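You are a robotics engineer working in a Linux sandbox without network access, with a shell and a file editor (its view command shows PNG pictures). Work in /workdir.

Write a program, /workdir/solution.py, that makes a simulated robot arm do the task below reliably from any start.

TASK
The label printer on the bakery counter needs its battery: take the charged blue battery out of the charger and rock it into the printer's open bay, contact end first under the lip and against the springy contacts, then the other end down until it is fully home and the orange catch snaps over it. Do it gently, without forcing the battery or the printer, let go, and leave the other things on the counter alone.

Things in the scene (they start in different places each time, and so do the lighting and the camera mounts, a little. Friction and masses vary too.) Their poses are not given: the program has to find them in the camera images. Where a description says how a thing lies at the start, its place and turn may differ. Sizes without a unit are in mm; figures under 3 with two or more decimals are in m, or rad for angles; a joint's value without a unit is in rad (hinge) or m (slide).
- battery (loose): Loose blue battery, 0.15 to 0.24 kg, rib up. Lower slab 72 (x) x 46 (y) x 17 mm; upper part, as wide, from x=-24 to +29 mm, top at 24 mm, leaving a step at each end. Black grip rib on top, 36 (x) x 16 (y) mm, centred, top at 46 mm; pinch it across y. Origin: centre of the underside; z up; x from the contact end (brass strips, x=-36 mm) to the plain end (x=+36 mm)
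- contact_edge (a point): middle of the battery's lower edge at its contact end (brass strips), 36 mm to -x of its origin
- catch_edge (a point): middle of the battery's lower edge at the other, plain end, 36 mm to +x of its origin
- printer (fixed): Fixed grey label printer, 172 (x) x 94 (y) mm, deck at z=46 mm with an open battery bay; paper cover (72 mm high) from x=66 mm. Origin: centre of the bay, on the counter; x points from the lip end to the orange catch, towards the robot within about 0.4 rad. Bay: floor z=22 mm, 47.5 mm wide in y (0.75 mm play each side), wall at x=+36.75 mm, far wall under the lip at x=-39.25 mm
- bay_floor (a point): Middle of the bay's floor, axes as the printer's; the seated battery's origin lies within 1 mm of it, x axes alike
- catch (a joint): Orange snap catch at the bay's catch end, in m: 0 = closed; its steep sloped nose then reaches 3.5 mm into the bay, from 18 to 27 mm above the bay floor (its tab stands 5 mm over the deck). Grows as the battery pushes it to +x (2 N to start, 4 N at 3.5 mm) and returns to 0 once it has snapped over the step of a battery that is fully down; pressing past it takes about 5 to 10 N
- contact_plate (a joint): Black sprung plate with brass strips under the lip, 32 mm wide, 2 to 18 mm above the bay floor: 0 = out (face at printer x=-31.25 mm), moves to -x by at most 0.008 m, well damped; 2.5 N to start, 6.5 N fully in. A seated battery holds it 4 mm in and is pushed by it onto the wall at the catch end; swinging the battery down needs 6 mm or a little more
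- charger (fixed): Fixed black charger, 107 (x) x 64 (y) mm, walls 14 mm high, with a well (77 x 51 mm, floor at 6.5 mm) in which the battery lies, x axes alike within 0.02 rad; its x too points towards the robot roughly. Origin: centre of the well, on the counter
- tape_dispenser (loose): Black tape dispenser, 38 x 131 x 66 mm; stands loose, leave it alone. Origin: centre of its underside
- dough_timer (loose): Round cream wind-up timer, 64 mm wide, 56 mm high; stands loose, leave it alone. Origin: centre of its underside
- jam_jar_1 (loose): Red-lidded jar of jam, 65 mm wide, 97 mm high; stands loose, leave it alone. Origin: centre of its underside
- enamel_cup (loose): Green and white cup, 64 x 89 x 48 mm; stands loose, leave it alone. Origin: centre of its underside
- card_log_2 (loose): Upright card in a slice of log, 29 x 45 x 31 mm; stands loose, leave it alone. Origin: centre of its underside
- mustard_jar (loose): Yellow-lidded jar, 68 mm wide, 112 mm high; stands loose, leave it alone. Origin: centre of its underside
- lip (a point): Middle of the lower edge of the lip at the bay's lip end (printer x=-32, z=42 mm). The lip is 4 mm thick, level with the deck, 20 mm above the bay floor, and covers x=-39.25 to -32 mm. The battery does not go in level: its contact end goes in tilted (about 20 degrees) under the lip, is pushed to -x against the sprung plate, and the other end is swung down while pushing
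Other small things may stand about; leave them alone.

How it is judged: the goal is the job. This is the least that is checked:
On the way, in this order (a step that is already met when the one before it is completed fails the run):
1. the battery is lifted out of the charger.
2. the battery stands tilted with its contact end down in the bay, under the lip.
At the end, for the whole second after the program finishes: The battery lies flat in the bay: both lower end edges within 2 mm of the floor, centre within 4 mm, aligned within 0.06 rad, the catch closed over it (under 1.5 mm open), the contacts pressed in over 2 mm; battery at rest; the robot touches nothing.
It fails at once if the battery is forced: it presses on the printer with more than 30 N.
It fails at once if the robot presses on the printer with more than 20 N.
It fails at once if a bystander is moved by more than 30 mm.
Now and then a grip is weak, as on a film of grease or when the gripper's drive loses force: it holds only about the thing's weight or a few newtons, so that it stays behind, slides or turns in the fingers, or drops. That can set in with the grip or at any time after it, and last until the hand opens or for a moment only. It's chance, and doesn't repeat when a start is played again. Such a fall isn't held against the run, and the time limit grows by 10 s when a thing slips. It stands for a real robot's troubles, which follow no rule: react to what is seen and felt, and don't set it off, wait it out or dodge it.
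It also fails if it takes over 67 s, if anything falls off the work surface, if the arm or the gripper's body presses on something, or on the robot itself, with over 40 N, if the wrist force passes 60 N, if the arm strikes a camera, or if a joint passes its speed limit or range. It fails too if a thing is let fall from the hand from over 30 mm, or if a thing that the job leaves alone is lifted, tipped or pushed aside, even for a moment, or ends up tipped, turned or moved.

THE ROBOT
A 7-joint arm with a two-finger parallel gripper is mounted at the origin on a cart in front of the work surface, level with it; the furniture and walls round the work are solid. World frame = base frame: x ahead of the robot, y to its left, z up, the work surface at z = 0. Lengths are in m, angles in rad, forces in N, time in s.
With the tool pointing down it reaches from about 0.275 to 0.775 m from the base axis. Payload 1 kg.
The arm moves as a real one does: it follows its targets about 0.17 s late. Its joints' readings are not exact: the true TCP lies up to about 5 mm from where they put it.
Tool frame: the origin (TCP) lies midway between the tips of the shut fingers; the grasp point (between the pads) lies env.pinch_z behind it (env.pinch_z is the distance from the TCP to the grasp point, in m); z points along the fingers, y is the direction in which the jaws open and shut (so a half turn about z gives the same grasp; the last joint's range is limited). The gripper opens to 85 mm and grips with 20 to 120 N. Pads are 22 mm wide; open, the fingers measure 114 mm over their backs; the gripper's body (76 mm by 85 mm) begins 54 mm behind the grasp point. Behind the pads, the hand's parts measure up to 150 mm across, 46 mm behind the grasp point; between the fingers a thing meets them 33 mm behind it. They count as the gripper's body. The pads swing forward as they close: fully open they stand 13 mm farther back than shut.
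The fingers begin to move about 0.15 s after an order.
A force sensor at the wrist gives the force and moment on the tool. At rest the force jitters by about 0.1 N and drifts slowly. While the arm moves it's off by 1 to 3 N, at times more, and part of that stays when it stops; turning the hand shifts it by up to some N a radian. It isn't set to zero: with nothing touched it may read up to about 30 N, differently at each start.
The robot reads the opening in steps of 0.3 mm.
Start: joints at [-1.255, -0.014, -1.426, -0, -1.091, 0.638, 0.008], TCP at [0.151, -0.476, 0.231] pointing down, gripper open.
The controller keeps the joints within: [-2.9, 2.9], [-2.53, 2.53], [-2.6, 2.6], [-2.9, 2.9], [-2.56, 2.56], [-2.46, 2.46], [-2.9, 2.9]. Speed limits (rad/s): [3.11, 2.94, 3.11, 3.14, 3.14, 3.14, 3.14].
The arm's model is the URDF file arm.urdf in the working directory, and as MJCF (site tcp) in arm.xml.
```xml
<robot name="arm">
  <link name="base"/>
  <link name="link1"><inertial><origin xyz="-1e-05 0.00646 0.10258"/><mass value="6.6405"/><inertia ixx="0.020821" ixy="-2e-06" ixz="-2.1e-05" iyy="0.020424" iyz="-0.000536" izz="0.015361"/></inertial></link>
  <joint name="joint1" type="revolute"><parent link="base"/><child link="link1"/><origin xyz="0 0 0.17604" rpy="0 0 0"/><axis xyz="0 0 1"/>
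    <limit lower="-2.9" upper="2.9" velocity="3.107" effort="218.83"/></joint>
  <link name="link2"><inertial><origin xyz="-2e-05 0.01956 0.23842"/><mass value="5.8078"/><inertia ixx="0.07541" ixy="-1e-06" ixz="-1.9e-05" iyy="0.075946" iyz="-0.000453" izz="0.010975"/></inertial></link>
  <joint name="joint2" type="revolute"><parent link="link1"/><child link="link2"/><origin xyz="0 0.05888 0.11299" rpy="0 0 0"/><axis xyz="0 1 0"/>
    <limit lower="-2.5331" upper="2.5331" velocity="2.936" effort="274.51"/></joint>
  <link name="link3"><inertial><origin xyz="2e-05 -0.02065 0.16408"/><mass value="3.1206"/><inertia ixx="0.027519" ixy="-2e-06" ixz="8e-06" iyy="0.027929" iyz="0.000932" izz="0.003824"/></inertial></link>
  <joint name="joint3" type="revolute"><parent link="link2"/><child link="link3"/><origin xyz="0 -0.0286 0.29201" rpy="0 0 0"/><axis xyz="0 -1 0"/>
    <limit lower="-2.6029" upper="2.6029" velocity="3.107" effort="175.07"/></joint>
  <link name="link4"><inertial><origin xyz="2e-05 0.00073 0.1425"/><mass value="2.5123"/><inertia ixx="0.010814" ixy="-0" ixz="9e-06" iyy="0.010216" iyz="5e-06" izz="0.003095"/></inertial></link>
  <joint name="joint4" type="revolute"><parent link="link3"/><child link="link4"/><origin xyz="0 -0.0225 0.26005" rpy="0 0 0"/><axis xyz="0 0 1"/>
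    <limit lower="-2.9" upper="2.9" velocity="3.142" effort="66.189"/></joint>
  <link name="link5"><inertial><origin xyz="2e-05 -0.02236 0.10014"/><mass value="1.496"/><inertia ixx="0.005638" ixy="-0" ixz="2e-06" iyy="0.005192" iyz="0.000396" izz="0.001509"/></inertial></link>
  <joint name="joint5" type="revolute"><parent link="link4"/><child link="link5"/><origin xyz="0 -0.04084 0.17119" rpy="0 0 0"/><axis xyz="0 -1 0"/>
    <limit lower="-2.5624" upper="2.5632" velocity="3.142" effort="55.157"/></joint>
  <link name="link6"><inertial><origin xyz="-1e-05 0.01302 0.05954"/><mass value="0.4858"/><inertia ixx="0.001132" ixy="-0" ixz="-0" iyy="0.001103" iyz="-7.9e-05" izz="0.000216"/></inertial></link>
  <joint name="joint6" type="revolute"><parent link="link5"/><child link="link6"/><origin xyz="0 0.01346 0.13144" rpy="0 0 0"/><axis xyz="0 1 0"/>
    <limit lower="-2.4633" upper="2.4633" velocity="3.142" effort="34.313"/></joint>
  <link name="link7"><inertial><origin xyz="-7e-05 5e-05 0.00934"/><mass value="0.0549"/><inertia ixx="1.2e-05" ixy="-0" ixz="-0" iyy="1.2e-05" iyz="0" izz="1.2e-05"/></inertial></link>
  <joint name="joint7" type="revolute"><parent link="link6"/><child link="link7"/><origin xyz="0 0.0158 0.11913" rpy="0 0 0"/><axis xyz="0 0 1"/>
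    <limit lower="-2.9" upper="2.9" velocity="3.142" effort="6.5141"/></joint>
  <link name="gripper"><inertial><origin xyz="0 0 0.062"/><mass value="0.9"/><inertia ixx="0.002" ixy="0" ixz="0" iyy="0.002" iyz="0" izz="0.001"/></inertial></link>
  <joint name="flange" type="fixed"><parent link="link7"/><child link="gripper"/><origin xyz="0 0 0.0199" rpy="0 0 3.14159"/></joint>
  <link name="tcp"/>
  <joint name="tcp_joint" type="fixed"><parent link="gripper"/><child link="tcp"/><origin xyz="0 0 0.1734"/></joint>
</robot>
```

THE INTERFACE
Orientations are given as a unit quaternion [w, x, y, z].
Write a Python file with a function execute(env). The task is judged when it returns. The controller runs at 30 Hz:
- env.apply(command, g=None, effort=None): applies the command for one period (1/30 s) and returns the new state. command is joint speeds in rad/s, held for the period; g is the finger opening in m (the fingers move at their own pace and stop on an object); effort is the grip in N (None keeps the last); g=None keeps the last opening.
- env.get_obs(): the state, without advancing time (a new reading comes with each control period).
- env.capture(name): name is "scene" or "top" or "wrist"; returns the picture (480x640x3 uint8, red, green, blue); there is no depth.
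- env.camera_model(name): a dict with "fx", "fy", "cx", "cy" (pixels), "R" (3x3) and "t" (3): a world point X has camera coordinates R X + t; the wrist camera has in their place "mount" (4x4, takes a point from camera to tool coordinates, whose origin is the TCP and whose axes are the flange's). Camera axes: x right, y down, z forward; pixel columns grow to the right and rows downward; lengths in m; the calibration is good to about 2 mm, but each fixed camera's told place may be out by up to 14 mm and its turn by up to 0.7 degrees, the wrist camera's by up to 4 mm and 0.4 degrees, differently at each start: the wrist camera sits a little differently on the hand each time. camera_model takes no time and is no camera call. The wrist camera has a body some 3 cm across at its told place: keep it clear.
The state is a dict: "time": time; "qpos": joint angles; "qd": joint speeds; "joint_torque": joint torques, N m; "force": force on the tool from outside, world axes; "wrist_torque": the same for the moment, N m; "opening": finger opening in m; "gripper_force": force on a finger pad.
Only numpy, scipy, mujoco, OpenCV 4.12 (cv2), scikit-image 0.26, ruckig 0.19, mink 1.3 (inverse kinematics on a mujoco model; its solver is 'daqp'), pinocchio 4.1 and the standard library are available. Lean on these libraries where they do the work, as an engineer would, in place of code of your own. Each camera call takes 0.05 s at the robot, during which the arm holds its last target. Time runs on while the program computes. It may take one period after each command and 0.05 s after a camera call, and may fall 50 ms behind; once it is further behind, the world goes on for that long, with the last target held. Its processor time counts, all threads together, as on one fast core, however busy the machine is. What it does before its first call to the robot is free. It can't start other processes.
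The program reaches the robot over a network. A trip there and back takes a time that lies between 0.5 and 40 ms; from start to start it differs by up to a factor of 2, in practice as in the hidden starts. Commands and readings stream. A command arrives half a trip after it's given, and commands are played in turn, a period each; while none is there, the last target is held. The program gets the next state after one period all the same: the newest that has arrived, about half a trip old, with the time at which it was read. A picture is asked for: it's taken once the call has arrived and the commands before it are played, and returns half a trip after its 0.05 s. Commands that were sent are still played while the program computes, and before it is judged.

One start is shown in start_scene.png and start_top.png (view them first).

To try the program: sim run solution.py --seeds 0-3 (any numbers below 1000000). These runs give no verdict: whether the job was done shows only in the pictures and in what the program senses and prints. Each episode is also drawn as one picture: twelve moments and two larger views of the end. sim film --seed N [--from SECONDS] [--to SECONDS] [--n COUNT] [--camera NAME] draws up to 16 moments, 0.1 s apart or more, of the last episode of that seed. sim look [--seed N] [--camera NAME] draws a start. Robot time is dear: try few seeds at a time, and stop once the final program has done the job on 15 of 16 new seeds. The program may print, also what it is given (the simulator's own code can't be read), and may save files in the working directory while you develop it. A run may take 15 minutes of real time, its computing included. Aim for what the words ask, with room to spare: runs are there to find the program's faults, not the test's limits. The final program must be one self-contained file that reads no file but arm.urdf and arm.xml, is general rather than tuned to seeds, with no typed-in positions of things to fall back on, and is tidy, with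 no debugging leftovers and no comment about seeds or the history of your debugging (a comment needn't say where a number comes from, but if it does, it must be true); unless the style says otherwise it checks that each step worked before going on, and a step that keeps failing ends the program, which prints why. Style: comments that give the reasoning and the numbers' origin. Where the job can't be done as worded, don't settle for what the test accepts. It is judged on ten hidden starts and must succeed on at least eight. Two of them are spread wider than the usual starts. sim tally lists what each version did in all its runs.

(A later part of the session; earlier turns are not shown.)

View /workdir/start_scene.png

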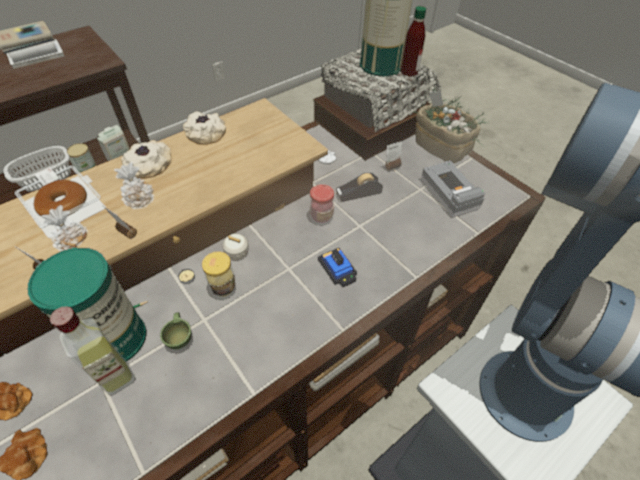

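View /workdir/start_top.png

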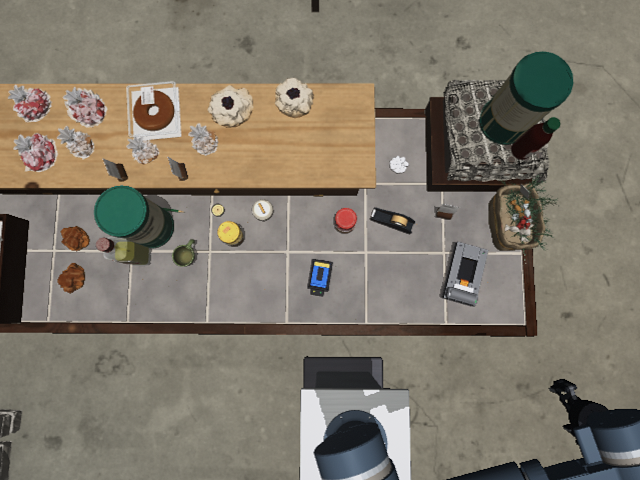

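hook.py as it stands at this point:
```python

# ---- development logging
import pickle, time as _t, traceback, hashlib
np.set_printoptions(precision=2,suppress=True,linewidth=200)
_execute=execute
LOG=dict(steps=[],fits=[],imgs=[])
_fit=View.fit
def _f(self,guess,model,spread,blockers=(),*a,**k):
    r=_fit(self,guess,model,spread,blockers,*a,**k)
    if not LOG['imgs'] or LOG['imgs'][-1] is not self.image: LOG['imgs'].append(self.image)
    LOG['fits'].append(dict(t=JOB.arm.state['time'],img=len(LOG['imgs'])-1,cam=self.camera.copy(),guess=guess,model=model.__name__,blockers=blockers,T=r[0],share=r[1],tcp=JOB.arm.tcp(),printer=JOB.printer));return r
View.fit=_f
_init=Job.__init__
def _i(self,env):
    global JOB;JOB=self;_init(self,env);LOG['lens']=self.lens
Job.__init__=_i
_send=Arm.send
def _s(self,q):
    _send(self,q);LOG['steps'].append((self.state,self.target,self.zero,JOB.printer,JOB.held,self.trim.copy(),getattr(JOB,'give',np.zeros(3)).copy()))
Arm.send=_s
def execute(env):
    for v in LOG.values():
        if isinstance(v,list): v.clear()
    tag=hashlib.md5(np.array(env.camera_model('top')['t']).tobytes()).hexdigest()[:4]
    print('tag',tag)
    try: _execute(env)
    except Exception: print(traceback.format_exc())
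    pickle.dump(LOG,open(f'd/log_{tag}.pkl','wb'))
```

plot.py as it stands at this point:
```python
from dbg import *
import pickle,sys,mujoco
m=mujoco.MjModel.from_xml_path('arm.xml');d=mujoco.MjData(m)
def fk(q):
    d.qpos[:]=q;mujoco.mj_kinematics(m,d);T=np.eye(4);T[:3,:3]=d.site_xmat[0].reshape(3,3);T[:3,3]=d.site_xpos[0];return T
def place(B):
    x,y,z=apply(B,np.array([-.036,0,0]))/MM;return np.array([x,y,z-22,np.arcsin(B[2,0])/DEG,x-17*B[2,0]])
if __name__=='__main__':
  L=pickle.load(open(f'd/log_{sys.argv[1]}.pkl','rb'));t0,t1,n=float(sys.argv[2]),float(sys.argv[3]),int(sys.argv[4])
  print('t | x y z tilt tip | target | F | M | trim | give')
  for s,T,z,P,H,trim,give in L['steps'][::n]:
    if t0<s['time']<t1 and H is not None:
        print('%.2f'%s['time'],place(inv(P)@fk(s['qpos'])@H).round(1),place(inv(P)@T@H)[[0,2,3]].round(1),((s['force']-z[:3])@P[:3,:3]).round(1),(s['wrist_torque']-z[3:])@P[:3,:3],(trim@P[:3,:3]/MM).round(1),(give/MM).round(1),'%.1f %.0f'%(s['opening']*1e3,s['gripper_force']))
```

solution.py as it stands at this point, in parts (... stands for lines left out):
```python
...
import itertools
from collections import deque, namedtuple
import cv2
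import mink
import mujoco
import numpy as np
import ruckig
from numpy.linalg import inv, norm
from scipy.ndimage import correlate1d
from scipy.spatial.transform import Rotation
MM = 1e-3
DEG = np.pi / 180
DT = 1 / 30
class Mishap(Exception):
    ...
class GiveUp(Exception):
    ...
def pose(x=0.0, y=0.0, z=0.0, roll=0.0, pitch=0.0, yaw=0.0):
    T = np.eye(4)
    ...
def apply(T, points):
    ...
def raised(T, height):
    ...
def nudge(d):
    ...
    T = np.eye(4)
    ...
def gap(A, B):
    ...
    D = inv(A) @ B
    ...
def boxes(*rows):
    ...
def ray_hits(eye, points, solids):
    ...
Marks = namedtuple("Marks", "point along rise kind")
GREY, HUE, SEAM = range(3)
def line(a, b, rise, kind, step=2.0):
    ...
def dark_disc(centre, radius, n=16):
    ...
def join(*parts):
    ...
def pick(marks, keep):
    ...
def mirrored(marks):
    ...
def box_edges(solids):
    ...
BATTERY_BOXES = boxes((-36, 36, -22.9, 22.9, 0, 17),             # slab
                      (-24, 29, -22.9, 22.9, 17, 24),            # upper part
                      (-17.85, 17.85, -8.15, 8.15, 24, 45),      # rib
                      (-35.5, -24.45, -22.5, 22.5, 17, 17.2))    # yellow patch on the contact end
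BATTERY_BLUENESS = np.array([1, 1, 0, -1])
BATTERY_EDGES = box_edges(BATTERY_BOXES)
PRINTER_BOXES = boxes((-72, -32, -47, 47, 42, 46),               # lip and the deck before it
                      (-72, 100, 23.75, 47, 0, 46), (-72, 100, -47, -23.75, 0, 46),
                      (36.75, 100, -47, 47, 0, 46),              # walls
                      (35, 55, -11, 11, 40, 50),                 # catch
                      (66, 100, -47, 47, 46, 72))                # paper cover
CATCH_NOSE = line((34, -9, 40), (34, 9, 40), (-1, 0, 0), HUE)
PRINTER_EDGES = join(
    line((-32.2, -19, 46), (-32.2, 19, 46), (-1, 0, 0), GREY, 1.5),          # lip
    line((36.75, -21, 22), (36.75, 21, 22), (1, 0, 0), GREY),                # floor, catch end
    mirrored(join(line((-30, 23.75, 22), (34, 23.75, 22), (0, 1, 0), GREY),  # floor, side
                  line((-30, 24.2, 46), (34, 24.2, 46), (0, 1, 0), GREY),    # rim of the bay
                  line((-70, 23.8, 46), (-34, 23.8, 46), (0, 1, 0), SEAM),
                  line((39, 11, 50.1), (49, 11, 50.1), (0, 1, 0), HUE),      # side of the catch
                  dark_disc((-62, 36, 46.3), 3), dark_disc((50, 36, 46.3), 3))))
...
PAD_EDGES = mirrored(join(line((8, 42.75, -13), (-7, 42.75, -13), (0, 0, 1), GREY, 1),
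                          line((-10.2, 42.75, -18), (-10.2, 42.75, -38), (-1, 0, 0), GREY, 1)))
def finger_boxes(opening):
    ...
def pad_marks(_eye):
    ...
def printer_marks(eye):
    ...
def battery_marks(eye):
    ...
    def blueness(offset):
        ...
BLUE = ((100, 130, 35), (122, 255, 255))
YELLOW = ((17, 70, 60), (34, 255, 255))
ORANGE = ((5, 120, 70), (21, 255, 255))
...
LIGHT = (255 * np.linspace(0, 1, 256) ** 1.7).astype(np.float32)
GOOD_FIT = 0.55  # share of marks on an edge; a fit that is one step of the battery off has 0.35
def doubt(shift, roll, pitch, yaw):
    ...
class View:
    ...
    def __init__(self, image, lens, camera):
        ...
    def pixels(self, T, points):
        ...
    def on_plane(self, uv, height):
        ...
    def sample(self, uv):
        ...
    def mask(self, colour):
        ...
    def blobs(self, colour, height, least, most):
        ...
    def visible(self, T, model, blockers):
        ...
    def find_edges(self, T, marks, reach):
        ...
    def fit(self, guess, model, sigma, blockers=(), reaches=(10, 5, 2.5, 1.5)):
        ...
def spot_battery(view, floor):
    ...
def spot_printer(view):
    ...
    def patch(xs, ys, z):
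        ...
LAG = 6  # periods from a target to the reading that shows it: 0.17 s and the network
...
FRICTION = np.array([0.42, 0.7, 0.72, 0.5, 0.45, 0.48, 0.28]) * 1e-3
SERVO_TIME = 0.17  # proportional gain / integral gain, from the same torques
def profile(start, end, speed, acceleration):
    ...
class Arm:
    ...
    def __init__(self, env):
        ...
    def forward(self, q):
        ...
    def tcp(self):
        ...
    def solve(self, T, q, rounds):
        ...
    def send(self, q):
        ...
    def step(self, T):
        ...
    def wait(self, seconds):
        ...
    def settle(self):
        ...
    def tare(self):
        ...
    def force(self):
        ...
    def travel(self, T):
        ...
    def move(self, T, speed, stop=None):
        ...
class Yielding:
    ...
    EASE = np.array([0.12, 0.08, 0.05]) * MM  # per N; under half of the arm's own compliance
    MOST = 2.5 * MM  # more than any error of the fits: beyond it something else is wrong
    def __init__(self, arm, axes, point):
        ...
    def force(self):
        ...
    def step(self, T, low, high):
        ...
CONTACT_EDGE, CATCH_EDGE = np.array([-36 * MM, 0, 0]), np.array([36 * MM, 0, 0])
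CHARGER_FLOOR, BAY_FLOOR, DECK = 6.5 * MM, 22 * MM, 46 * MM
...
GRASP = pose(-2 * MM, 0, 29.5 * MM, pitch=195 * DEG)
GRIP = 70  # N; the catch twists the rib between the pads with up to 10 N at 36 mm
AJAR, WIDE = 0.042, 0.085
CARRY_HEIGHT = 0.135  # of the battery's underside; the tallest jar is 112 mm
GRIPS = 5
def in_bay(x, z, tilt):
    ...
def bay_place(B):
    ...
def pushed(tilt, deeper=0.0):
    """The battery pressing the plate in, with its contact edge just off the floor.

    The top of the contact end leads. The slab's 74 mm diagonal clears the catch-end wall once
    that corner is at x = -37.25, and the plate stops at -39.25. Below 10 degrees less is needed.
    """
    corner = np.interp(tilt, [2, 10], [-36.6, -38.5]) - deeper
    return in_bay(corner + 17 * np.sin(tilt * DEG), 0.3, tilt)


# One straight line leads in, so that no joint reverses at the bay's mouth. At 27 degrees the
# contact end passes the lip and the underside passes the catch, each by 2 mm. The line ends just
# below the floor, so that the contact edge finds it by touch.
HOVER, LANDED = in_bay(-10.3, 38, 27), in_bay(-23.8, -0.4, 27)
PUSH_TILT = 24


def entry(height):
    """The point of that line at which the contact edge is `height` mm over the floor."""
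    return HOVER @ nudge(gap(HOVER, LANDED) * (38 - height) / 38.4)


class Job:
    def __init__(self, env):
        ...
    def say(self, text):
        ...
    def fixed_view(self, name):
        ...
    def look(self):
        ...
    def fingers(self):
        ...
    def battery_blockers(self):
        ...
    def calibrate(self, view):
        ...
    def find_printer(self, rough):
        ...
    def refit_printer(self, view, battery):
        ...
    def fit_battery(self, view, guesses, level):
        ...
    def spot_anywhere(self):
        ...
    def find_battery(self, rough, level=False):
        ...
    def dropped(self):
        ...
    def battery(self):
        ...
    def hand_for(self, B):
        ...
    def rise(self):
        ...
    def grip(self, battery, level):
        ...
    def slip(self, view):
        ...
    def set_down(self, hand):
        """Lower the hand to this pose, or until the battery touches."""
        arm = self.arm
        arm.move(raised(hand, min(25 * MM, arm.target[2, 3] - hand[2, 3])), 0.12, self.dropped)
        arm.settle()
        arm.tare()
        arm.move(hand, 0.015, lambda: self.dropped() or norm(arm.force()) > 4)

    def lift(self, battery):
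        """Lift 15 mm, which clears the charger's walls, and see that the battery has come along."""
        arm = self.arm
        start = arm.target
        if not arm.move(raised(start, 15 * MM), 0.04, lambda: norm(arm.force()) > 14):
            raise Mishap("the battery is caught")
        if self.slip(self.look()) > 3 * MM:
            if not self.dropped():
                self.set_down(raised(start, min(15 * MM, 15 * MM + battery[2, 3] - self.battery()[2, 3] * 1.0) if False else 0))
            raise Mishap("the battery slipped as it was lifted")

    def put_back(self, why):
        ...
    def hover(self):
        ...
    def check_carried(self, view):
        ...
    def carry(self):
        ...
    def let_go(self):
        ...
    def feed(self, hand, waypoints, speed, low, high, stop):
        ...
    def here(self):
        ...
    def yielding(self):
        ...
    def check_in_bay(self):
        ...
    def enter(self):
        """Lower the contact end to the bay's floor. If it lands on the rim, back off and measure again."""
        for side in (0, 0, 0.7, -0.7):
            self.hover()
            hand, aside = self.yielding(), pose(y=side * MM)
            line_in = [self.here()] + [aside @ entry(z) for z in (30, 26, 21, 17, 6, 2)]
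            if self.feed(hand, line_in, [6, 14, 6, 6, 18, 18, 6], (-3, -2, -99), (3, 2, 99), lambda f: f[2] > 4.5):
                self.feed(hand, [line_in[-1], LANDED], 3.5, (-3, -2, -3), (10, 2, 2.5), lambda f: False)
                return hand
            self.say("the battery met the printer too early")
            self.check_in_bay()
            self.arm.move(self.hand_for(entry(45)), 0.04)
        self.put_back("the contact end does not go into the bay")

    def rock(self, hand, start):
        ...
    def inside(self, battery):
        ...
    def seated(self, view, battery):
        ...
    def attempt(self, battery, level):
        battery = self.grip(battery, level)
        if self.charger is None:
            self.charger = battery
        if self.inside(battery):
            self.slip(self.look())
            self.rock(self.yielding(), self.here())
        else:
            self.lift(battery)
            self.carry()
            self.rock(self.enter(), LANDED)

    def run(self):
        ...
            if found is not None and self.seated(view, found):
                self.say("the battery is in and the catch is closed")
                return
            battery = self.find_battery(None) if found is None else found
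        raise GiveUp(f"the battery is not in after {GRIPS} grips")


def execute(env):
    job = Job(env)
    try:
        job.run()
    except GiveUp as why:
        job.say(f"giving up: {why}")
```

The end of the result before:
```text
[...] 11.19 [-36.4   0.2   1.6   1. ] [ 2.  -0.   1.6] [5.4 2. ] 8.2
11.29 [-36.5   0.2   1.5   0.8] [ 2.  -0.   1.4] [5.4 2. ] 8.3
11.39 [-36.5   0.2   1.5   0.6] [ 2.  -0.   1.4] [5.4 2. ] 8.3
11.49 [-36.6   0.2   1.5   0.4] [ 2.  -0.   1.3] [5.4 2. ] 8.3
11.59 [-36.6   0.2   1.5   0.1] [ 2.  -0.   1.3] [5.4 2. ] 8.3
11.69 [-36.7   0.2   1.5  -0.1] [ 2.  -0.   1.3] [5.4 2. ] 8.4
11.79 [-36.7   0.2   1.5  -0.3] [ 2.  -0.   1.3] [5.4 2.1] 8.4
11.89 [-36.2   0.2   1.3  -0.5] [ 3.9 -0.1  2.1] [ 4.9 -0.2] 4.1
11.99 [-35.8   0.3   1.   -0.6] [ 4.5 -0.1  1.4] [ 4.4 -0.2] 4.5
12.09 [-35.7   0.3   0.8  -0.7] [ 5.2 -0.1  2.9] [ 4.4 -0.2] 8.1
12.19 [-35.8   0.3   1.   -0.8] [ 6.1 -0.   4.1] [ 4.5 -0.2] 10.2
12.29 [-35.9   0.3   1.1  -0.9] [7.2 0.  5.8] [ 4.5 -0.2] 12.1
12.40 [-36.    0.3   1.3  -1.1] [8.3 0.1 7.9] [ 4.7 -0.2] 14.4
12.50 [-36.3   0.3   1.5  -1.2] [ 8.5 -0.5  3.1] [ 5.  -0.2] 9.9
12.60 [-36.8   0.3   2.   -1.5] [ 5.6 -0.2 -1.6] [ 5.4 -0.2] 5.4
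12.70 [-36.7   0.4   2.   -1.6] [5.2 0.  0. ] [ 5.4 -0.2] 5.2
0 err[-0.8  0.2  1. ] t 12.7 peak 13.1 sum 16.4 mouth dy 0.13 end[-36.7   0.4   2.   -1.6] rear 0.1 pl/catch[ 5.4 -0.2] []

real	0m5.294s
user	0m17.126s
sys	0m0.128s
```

```bash
cd /workdir; python - <<'E'
s=open('solution.py').read()
s=s.replace("""    return in_bay(corner + 17 * np.sin(tilt * DEG), 0.3, tilt)""","""    return in_bay(corner + 17 * np.sin(tilt * DEG), 0.7, tilt)""")
s=s.replace('''    """The battery pressing the plate in, with its contact edge just off the floor.

''','''    """The battery pressing the plate in, midway in the 1.5 mm of play between floor and lip.

''')
s=s.replace("""contact end passes the lip and the underside passes the catch, each by 2 mm. The line ends just
# below the floor, so that the contact edge finds it by touch.
HOVER, LANDED = in_bay(-10.3, 38, 27), in_bay(-23.8, -0.4, 27)""","""contact end passes the lip and the underside passes the catch, each by 3 mm.
HOVER, LANDED = in_bay(-10, 38, 27), in_bay(-22, 2, 27)""").replace("(38 - height) / 38.4","(38 - height) / 36")
s=s.replace("""(30, 26, 21, 17, 6, 2)]
            if self.feed(hand, line_in, [6, 14, 6, 6, 18, 18, 6], (-3, -2, -99), (3, 2, 99), lambda f: f[2] > 4.5):
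                self.feed(hand, [line_in[-1], LANDED], 3.5, (-3, -2, -3), (10, 2, 2.5), lambda f: False)
""","""(32, 27, 22, 17, 7, 2)]
            if self.feed(hand, line_in, [8, 10, 5, 5, 18, 18, 4], (-3, -2, -99), (3, 2, 99), lambda f: f[2] > 4.5):
""")
s=s.replace("self.set_down(raised(start, min(15 * MM, 15 * MM + battery[2, 3] - self.battery()[2, 3] * 1.0) if False else 0))","self.set_down(start)").replace("def lift(self, battery)","def lift(self)").replace("self.lift(battery)","self.lift()")
open('solution.py','w').write(s)
E
export OMP_NUM_THREADS=1; python loc.py 24 1; python loc.py 16 1.7;  python loc.py v 12 1 | head -50
```

```text
0 err[-0.8  0.2  1. ] t 12.9 peak 12.9 sum 16.6 mouth dy 0.08 end[-36.9   0.4   2.2  -1.7] rear 0.0 pl/catch[ 5.6 -0.2] []
1 err[ 0.7 -0.1 -0.2] t 12.5 peak 18.7 sum 21.9 mouth dy 0.14 end[-35.8   0.    0.4  -0.3] rear -0.0 pl/catch[ 4.5 -0.2] []
2 err[-0.7  0.1  0.5] t 13.6 peak 13.2 sum 16.5 mouth dy 0.17 end[-37.3  -0.1   1.6  -1.3] rear -0.0 pl/catch[ 5.9 -0.2] []
3 err[ 0.1 -0.3 -0.2] t 13.1 peak 10.8 sum 14.8 mouth dy 0.45 end[-36.6  -0.6   0.6  -0.5] rear -0.0 pl/catch[ 5.2 -0.2] []
4 err[-0.7  0.1 -0.3] t 12.7 peak 11.8 sum 14.4 mouth dy 0.23 end[-37.3  -0.2   0.7  -0.6] rear -0.0 pl/catch[ 5.9 -0.2] []
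5 err[-0.3 -0.3 -0.3] t 12.8 peak 13.5 sum 16.5 mouth dy 0.02 end[-36.8  -0.1   0.7  -0.6] rear -0.0 pl/catch[ 5.4 -0.2] []
6 err[-0.2  0.3  0.3] t 12.8 peak 15.7 sum 18.2 mouth dy 0.14 end[-36.1   0.2   0.9  -0.7] rear -0.0 pl/catch[ 4.8 -0.2] []
7 err[-0.4 -0.1  0.9] t 12.8 peak 12.5 sum 16.1 mouth dy 0.22 end[-36.4  -0.    1.7  -1.4] rear -0.0 pl/catch[ 5.  -0.2] []
8 err[ 0.5  0.3 -0.3] t 12.9 peak 10.7 sum 15.0 mouth dy 0.23 end[-36.3   0.5   0.4  -0.3] rear -0.0 pl/catch[ 5.  -0.2] []
9 err[0.4 0.2 1. ] t 12.7 peak 14.3 sum 17.1 mouth dy 0.02 end[-35.7  -0.1   1.6  -1.3] rear -0.1 pl/catch[ 4.4 -0.2] []
10 err[-0.6  0.  -0.9] t 12.3 peak 14.3 sum 16.3 mouth dy 0.33 end[-37.2  -0.2   0.5  -0.4] rear -0.0 pl/catch[ 5.9 -0.2] []
11 err[-0.8 -0.2  1. ] t 13.6 peak 12.2 sum 16.6 mouth dy 0.09 end[-36.8  -0.2   1.9  -1.6] rear -0.0 pl/catch[ 5.5 -0.2] []
12 err[-0.5 -0.1 -0.6] t 13.1 peak 12.1 sum 15.3 mouth dy 0.44 end[-37.4  -0.1   0.6  -0.5] rear -0.0 pl/catch[ 6.1 -0.2] []
13 err[-0.4 -0.3  1.1] t 13.2 peak 14.6 sum 18.3 mouth dy 0.02 end[-36.5  -0.3   1.7  -1.4] rear -0.0 pl/catch[ 5.2 -0.2] []
14 err[0.6 0.1 0.1] t 12.5 peak 11.2 sum 15.6 mouth dy 0.20 end[-35.6  -0.3   0.7  -0.6] rear -0.0 pl/catch[ 4.3 -0.2] []
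15 err[-0.7  0.1 -0.8] t 12.5 peak 13.9 sum 17.6 mouth dy 0.23 end[-37.2  -0.    0.4  -0.4] rear -0.0 pl/catch[ 5.9 -0.2] []
16 err[-0.2  0.1 -1.1] t 12.7 peak 13.9 sum 16.0 mouth dy 0.42 end[-36.    0.    0.1  -0.1] rear -0.0 pl/catch[ 4.7 -0.2] []
17 err[-0.2 -0.2 -0.3] t 12.9 peak 13.1 sum 16.4 mouth dy 0.10 end[-36.4  -0.3   0.5  -0.4] rear -0.0 pl/catch[ 5.  -0.2] []
18 err[-0.7  0.3  0.2] t 13.2 peak 11.4 sum 15.4 mouth dy 0.38 end[-36.8   0.5   1.3  -1.1] rear -0.0 pl/catch[ 5.5 -0.2] []
19 err[-0.7 -0.1  0.5] t 12.9 peak 13.3 sum 17.3 mouth dy 0.60 end[-37.1   0.1   1.6  -1.3] rear -0.0 pl/catch[ 5.7 -0.2] []
20 err[ 0.  -0.1 -1. ] t 12.6 peak 16.4 sum 23.3 mouth dy 0.16 end[-36.7   0.    0.1  -0.1] rear -0.0 pl/catch[ 5.4 -0.2] []
21 err[-0.7  0.1  1.2] t 13.1 peak 13.0 sum 17.3 mouth dy 0.13 end[-36.7   0.1   2.3  -1.7] rear 0.2 pl/catch[ 5.4 -0.2] []
22 err[ 0.2 -0.   1.2] t 12.8 peak 11.2 sum 15.6 mouth dy 0.05 end[-35.8  -0.1   2.   -1.6] rear -0.0 pl/catch[ 4.5 -0.2] []
23 err[-0.6  0.1  0.8] t 13.6 peak 13.8 sum 17.3 mouth dy 0.30 end[-36.9   0.4   1.9  -1.5] rear -0.0 pl/catch[ 5.6 -0.2] []
0 err[-1.3  0.4  1.7] t 12.9 peak 12.2 sum 17.5 mouth dy 0.02 end[-36.1   0.5   2.4  -1.9] rear 0.0 pl/catch[ 4.8 -0.2] []
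1 err[ 1.2 -0.2 -0.3] t 12.3 peak 18.2 sum 25.3 mouth dy 0.16 end[-35.2  -0.2  -0.   -0. ] rear -0.0 pl/catch[ 4.  -0.2] []
2 err[-1.1  0.1  0.9] t 13.7 peak 12.0 sum 17.8 mouth dy 0.16 end[-37.6   0.    1.9  -1.5] rear -0.0 pl/catch[ 6.3 -0.2] []
3 err[ 0.2 -0.5 -0.3] t 13.1 peak 10.6 sum 14.7 mouth dy 0.44 end[-36.6  -0.7   0.4  -0.3] rear -0.0 pl/catch[ 5.2 -0.2] []
4 err[-1.1  0.1 -0.5] t 12.7 peak 11.7 sum 15.8 mouth dy 0.21 end[-37.6  -0.3   0.6  -0.5] rear -0.0 pl/catch[ 6.3 -0.2] []
5 err[-0.6 -0.5 -0.5] t 13.4 peak 13.6 sum 17.0 mouth dy 0.13 end[-37.3  -0.4   0.7  -0.6] rear -0.0 pl/catch[ 6.  -0.2] []
6 err[-0.3  0.6  0.5] t 12.9 peak 14.9 sum 17.6 mouth dy 0.14 end[-36.1   0.5   1.1  -0.9] rear -0.0 pl/catch[ 4.7 -0.2] []
7 err[-0.7 -0.2  1.5] t 12.7 peak 12.2 sum 15.9 mouth dy 0.21 end[-36.4  -0.1   1.8  -1.5] rear -0.0 pl/catch[ 5.1 -0.2] []
8 err[ 0.8  0.4 -0.4] t 12.8 peak 10.6 sum 14.6 mouth dy 0.23 end[-36.    0.6   0.1  -0.1] rear -0.0 pl/catch[ 4.7 -0.2] []
9 err[0.8 0.3 1.7] t 12.8 peak 15.5 sum 18.7 mouth dy 0.18 end[-35.9   0.    2.   -1.7] rear -0.1 pl/catch[ 4.6 -0.2] []
10 err[-1.   0.  -1.5] t 12.3 peak 13.3 sum 14.9 mouth dy 0.31 end[-36.2  -0.3   0.7  -0.6] rear -0.0 pl/catch[ 4.9 -0.2] []
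11 err[-1.3 -0.4  1.7] t 13.8 peak 12.8 sum 17.1 mouth dy 0.09 end[-36.2  -0.3   2.2  -1.8] rear -0.0 pl/catch[ 4.9 -0.2] []
12 err[-0.9 -0.2 -1.1] t 13.1 peak 15.9 sum 21.1 mouth dy 0.92 end[-37.8  -0.    0.5  -0.4] rear -0.0 pl/catch[ 6.5 -0.2] []
13 err[-0.6 -0.5  1.8] t 13.3 peak 14.8 sum 18.8 mouth dy 0.03 end[-36.3  -0.6   1.9  -1.5] rear -0.1 pl/catch[ 5.  -0.2] []
14 err[1.  0.2 0.2] t 12.4 peak 10.3 sum 17.2 mouth dy 0.24 end[-35.4  -0.1   0.8  -0.6] rear -0.0 pl/catch[ 4.1 -0.2] []
15 err[-1.2  0.1 -1.4] t 12.7 peak 13.1 sum 16.9 mouth dy 0.23 end[-37.1   0.    0.9  -0.7] rear -0.0 pl/catch[ 5.7 -0.2] []
0.03 [ 0.2 -0.1 69.4 27.4] [0. 0. 0.] [-0.1 -0.2] 0.0
0.13 [ 0.2 -0.1 69.3 27.4] [0. 0. 0.] [-0.1 -0.2] 0.0
0.23 [ 0.2 -0.1 69.2 27.4] [0. 0. 0.] [-0.1 -0.2] 0.0
0.34 [-0.5 -0.5 67.8 27.3] [0. 0. 0.] [-0.1 -0.2] 0.0
0.44 [-4.  -1.9 61.9 27.1] [0. 0. 0.] [-0.1 -0.2] 0.0
0.54 [-7.  -1.6 51.3 27.2] [0. 0. 0.] [-0.1 -0.2] 0.0
0.64 [-8.4  0.5 40.3 27.5] [0. 0. 0.] [-0.1 -0.2] 0.0
0.74 [-8.5  1.9 34.2 27.7] [0. 0. 0.] [-0.1 -0.2] 0.0
0.84 [-8.7  1.8 33.7 27.7] [0. 0. 0.] [-0.1 -0.2] 0.0
0.94 [-8.9  1.7 33.7 27.7] [0. 0. 0.] [-0.1 -0.2] 0.0
1.04 [-9.   1.7 33.9 27.7] [0. 0. 0.] [-0.1 -0.2] 0.0
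1.14 [-9.3  1.4 34.8 27.6] [0. 0. 0.] [-0.1 -0.2] 0.0
1.24 [-9.8  1.1 36.  27.5] [0. 0. 0.] [-0.1 -0.2] 0.0
1.34 [-10.1   0.9  36.8  27.4] [0. 0. 0.] [-0.1 -0.2] 0.0
1.44 [-10.2   0.8  37.   27.4] [0. 0. 0.] [-0.1 -0.2] 0.0
1.54 [-10.4   0.6  37.3  27.4] [0. 0. 0.] [-0.1 -0.2] 0.0
1.64 [-10.9   0.3  37.8  27.3] [0. 0. 0.] [-0.1 -0.2] 0.0
1.74 [-11.5  -0.1  38.2  27.2] [0. 0. 0.] [-0.1 -0.2] 0.0
1.84 [-12.1  -0.5  38.2  27.2] [0. 0. 0.] [-0.1 -0.2] 0.0
1.94 [-12.5  -0.8  38.2  27.1] [0. 0. 0.] [-0.1 -0.2] 0.0
2.04 [-12.7  -0.9  37.2  27.1] [0. 0. 0.] [-0.1 -0.2] 0.0
2.14 [-12.6  -0.8  35.3  27.2] [0. 0. 0.] [-0.1 -0.2] 0.0
2.24 [-12.4  -0.6  33.2  27.3] [0. 0. 0.] [-0.1 -0.2] 0.0
2.34 [-12.3  -0.6  31.6  27.4] [0. 0. 0.] [-0.1 -0.2] 0.0
2.45 [-12.6  -0.8  30.6  27.4] [0. 0. 0.] [-0.1 -0.2] 0.0
2.55 [-13.   -1.   30.2  27.3] [0. 0. 0.] [-0.1 -0.2] 0.0
2.65 [-13.3  -1.3  29.8  27.3] [0. 0. 0.] [-0.1 -0.2] 0.0
2.75 [-13.6  -1.4  29.4  27.3] [0. 0. 0.] [-0.1 -0.2] 0.0
2.85 [-13.8  -1.5  28.8  27.3] [0. 0. 0.] [-0.1 -0.2] 0.0
2.95 [-14.   -1.4  28.1  27.3] [0. 0. 0.] [-0.1 -0.2] 0.0
3.05 [-14.5  -1.   27.5  27.3] [0. 0. 0.] [-0.1 -0.2] 0.0
3.15 [-15.   -0.5  26.9  27.3] [0. 0. 0.] [-0.1 -0.2] 0.0
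3.25 [-15.1  -0.2  26.2  27.3] [0. 0. 0.] [-0.1 -0.2] 0.0
3.35 [-14.8  -0.1  25.4  27.3] [0. 0. 0.] [-0.1 -0.2] 0.0
3.45 [-14.6   0.1  24.6  27.4] [0. 0. 0.] [-0.1 -0.2] 0.0
3.55 [-14.7   0.   24.1  27.4] [0. 0. 0.] [-0.1 -0.2] 0.0
3.65 [-14.8  -0.1  23.6  27.4] [0. 0. 0.] [-0.1 -0.2] 0.0
3.75 [-15.   -0.1  23.2  27.4] [0. 0. 0.] [-0.1 -0.2] 0.0
3.85 [-15.2  -0.1  22.7  27.4] [0. 0. 0.] [-0.1 -0.2] 0.0
3.95 [-15.4  -0.   22.3  27.4] [0. 0. 0.] [-0.1 -0.2] 0.0
4.05 [-15.6  -0.   21.8  27.4] [0. 0. 0.] [-0.1 -0.2] 0.0
4.15 [-15.7  -0.   21.3  27.4] [0. 0. 0.] [-0.1 -0.2] 0.0
4.25 [-15.9  -0.   20.8  27.4] [0. 0. 0.] [-0.1 -0.2] 0.0
4.36 [-16.1  -0.1  20.2  27.4] [0. 0. 0.] [-0.1 -0.2] 0.0
4.46 [-16.4  -0.1  19.5  27.4] [0. 0. 0.] [-0.1 -0.2] 0.0
4.56 [-16.8  -0.1  18.5  27.4] [0. 0. 0.] [-0.1 -0.2] 0.0
4.66 [-17.2  -0.1  17.2  27.4] [0. 0. 0.] [-0.1 -0.2] 0.0
4.76 [-17.8  -0.1  15.6  27.4] [0. 0. 0.] [-0.1 -0.2] 0.0
4.86 [-18.3  -0.1  13.8  27.4] [0. 0. 0.] [-0.1 -0.2] 0.0
4.96 [-18.9  -0.1  12.1  27.4] [0. 0. 0.] [-0.1 -0.2] 0.0
```

```bash
cd /workdir; mkdir -p d/old; mv d/log_* d/old/; python - <<'E'
s=open('hook.py').read()
s=s.replace("self.trim.copy(),getattr(JOB,'give',np.zeros(3)).copy())","self.q.copy(),GIVE[0].copy())").replace("_execute=execute","_execute=execute\nGIVE=[np.zeros(3)]")
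s=s.replace("def execute(env):","""_y=Yielding.step
def _ys(self,*a):
    _y(self,*a);GIVE[0]=self.give
Yielding.step=_ys
_sl=Job.slip
def _slip(self,v):
    b=self.held;r=_sl(self,v);d=gap(b,self.held)
    if r>1e-3: self.say(f"  slip {r/MM:.2f} {d[:3]/MM} {d[3:]/DEG} op {self.arm.state['opening']/MM:.1f} gf {self.arm.state['gripper_force']:.0f}")
    return r
Job.slip=_slip
def execute(env):""")
s=s.replace("    pickle.dump","""    print(' '.join('%s%.0f:%.2f'%(f['model'][:2],f['t'],f['share']) for f in LOG['fits']))
    st=[(l[0]['time'],norm(l[0]['force']-l[2])) for l in LOG['steps'] if l[4] is not None and l[2].any()]
    print('peak',max(st,key=lambda x:x[1]) if st else None,'mount',gap(np.array(JOB.lens['mount']),JOB.mount)[:3]/MM)
    pickle.dump""")
open('hook.py','w').write(s)
s=open('plot.py').read()
s=s.replace("(s['wrist_torque']-z[3:])@P[:3,:3],(trim@P[:3,:3]/MM).round(1),","")
open('plot.py','w').write(s)
E
cat solution.py hook.py > dev.py; sim run dev.py --seeds 0-2
```

```text
seed 0: ran (28.32 s)
  peaks (forces smoothed over 0.04 s; joint_speed as a share of its limit): {'wrist_N': 9.18, 'joint_speed': 0.54}
  printed:
    tag bc4c
     27.0 s  contact edge at x = -35.1 mm, -1.0 mm up, tilt 0.1 deg, catch -0.6 mm open
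     27.0 s  the battery is in and the catch is closed
    pa3:1.00 pr3:0.86 pr3:0.86 pr3:0.86 ba5:0.97 ba6:0.90 ba9:0.98 ba12:0.98 ba14:0.98 pr14:0.78 ba20:0.96 ba27:0.91 pr27:0.65
    peak (8.1, np.float64(8.966466508452774)) mount [-1.05 -3.99  0.43]
seed 1: ran (27.71 s)
  peaks (forces smoothed over 0.04 s; joint_speed as a share of its limit): {'wrist_N': 12.67, 'joint_speed': 0.41}
  printed:
    tag b2df
      8.2 s    slip 1.01 [-0.95 -0.27  0.18] [-0.03 -0.01  0.02] op 14.3 gf 70
     26.4 s  contact edge at x = -35.3 mm, -0.6 mm up, tilt -0.1 deg, catch -0.3 mm open
     26.4 s  the battery is in and the catch is closed
    pa2:1.00 pr2:0.80 pr2:0.80 pr2:0.80 ba4:0.99 ba5:0.93 ba8:0.97 ba11:1.00 ba13:0.99 pr13:0.88 ba13:0.99 pr13:0.85 ba20:0.96 ba26:0.93 pr26:0.84
    peak (7.3083, np.float64(12.4702707027965)) mount [ 2.93 -3.25 -0.05]
seed 2: ran (27.93 s)
  peaks (forces smoothed over 0.04 s; joint_speed as a share of its limit): {'wrist_N': 13.36, 'joint_speed': 0.35}
  printed:
    tag 0325
      8.9 s    slip 1.23 [-0.98  0.38  0.54] [ 0.01  0.08 -0.15] op 14.3 gf 69
     26.6 s  contact edge at x = -35.1 mm, -1.0 mm up, tilt 0.3 deg, catch -0.4 mm open
     26.6 s  the battery is in and the catch is closed
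    pa3:0.83 pr3:0.80 pr3:0.80 pr3:0.80 ba5:0.92 ba6:0.90 ba9:0.97 ba12:0.99 ba13:0.99 pr13:0.95 ba20:0.98 ba27:0.91 pr27:0.80
    peak (8.075, np.float64(13.380954782199332)) mount [-0.16 -3.93 -2.08]
seed 0 drawn, picture: /workdir/pics/film_6_0.png
seed 1 drawn, picture: /workdir/pics/film_6_1.png
seed 2 drawn, picture: /workdir/pics/film_6_2.png
3 run
```

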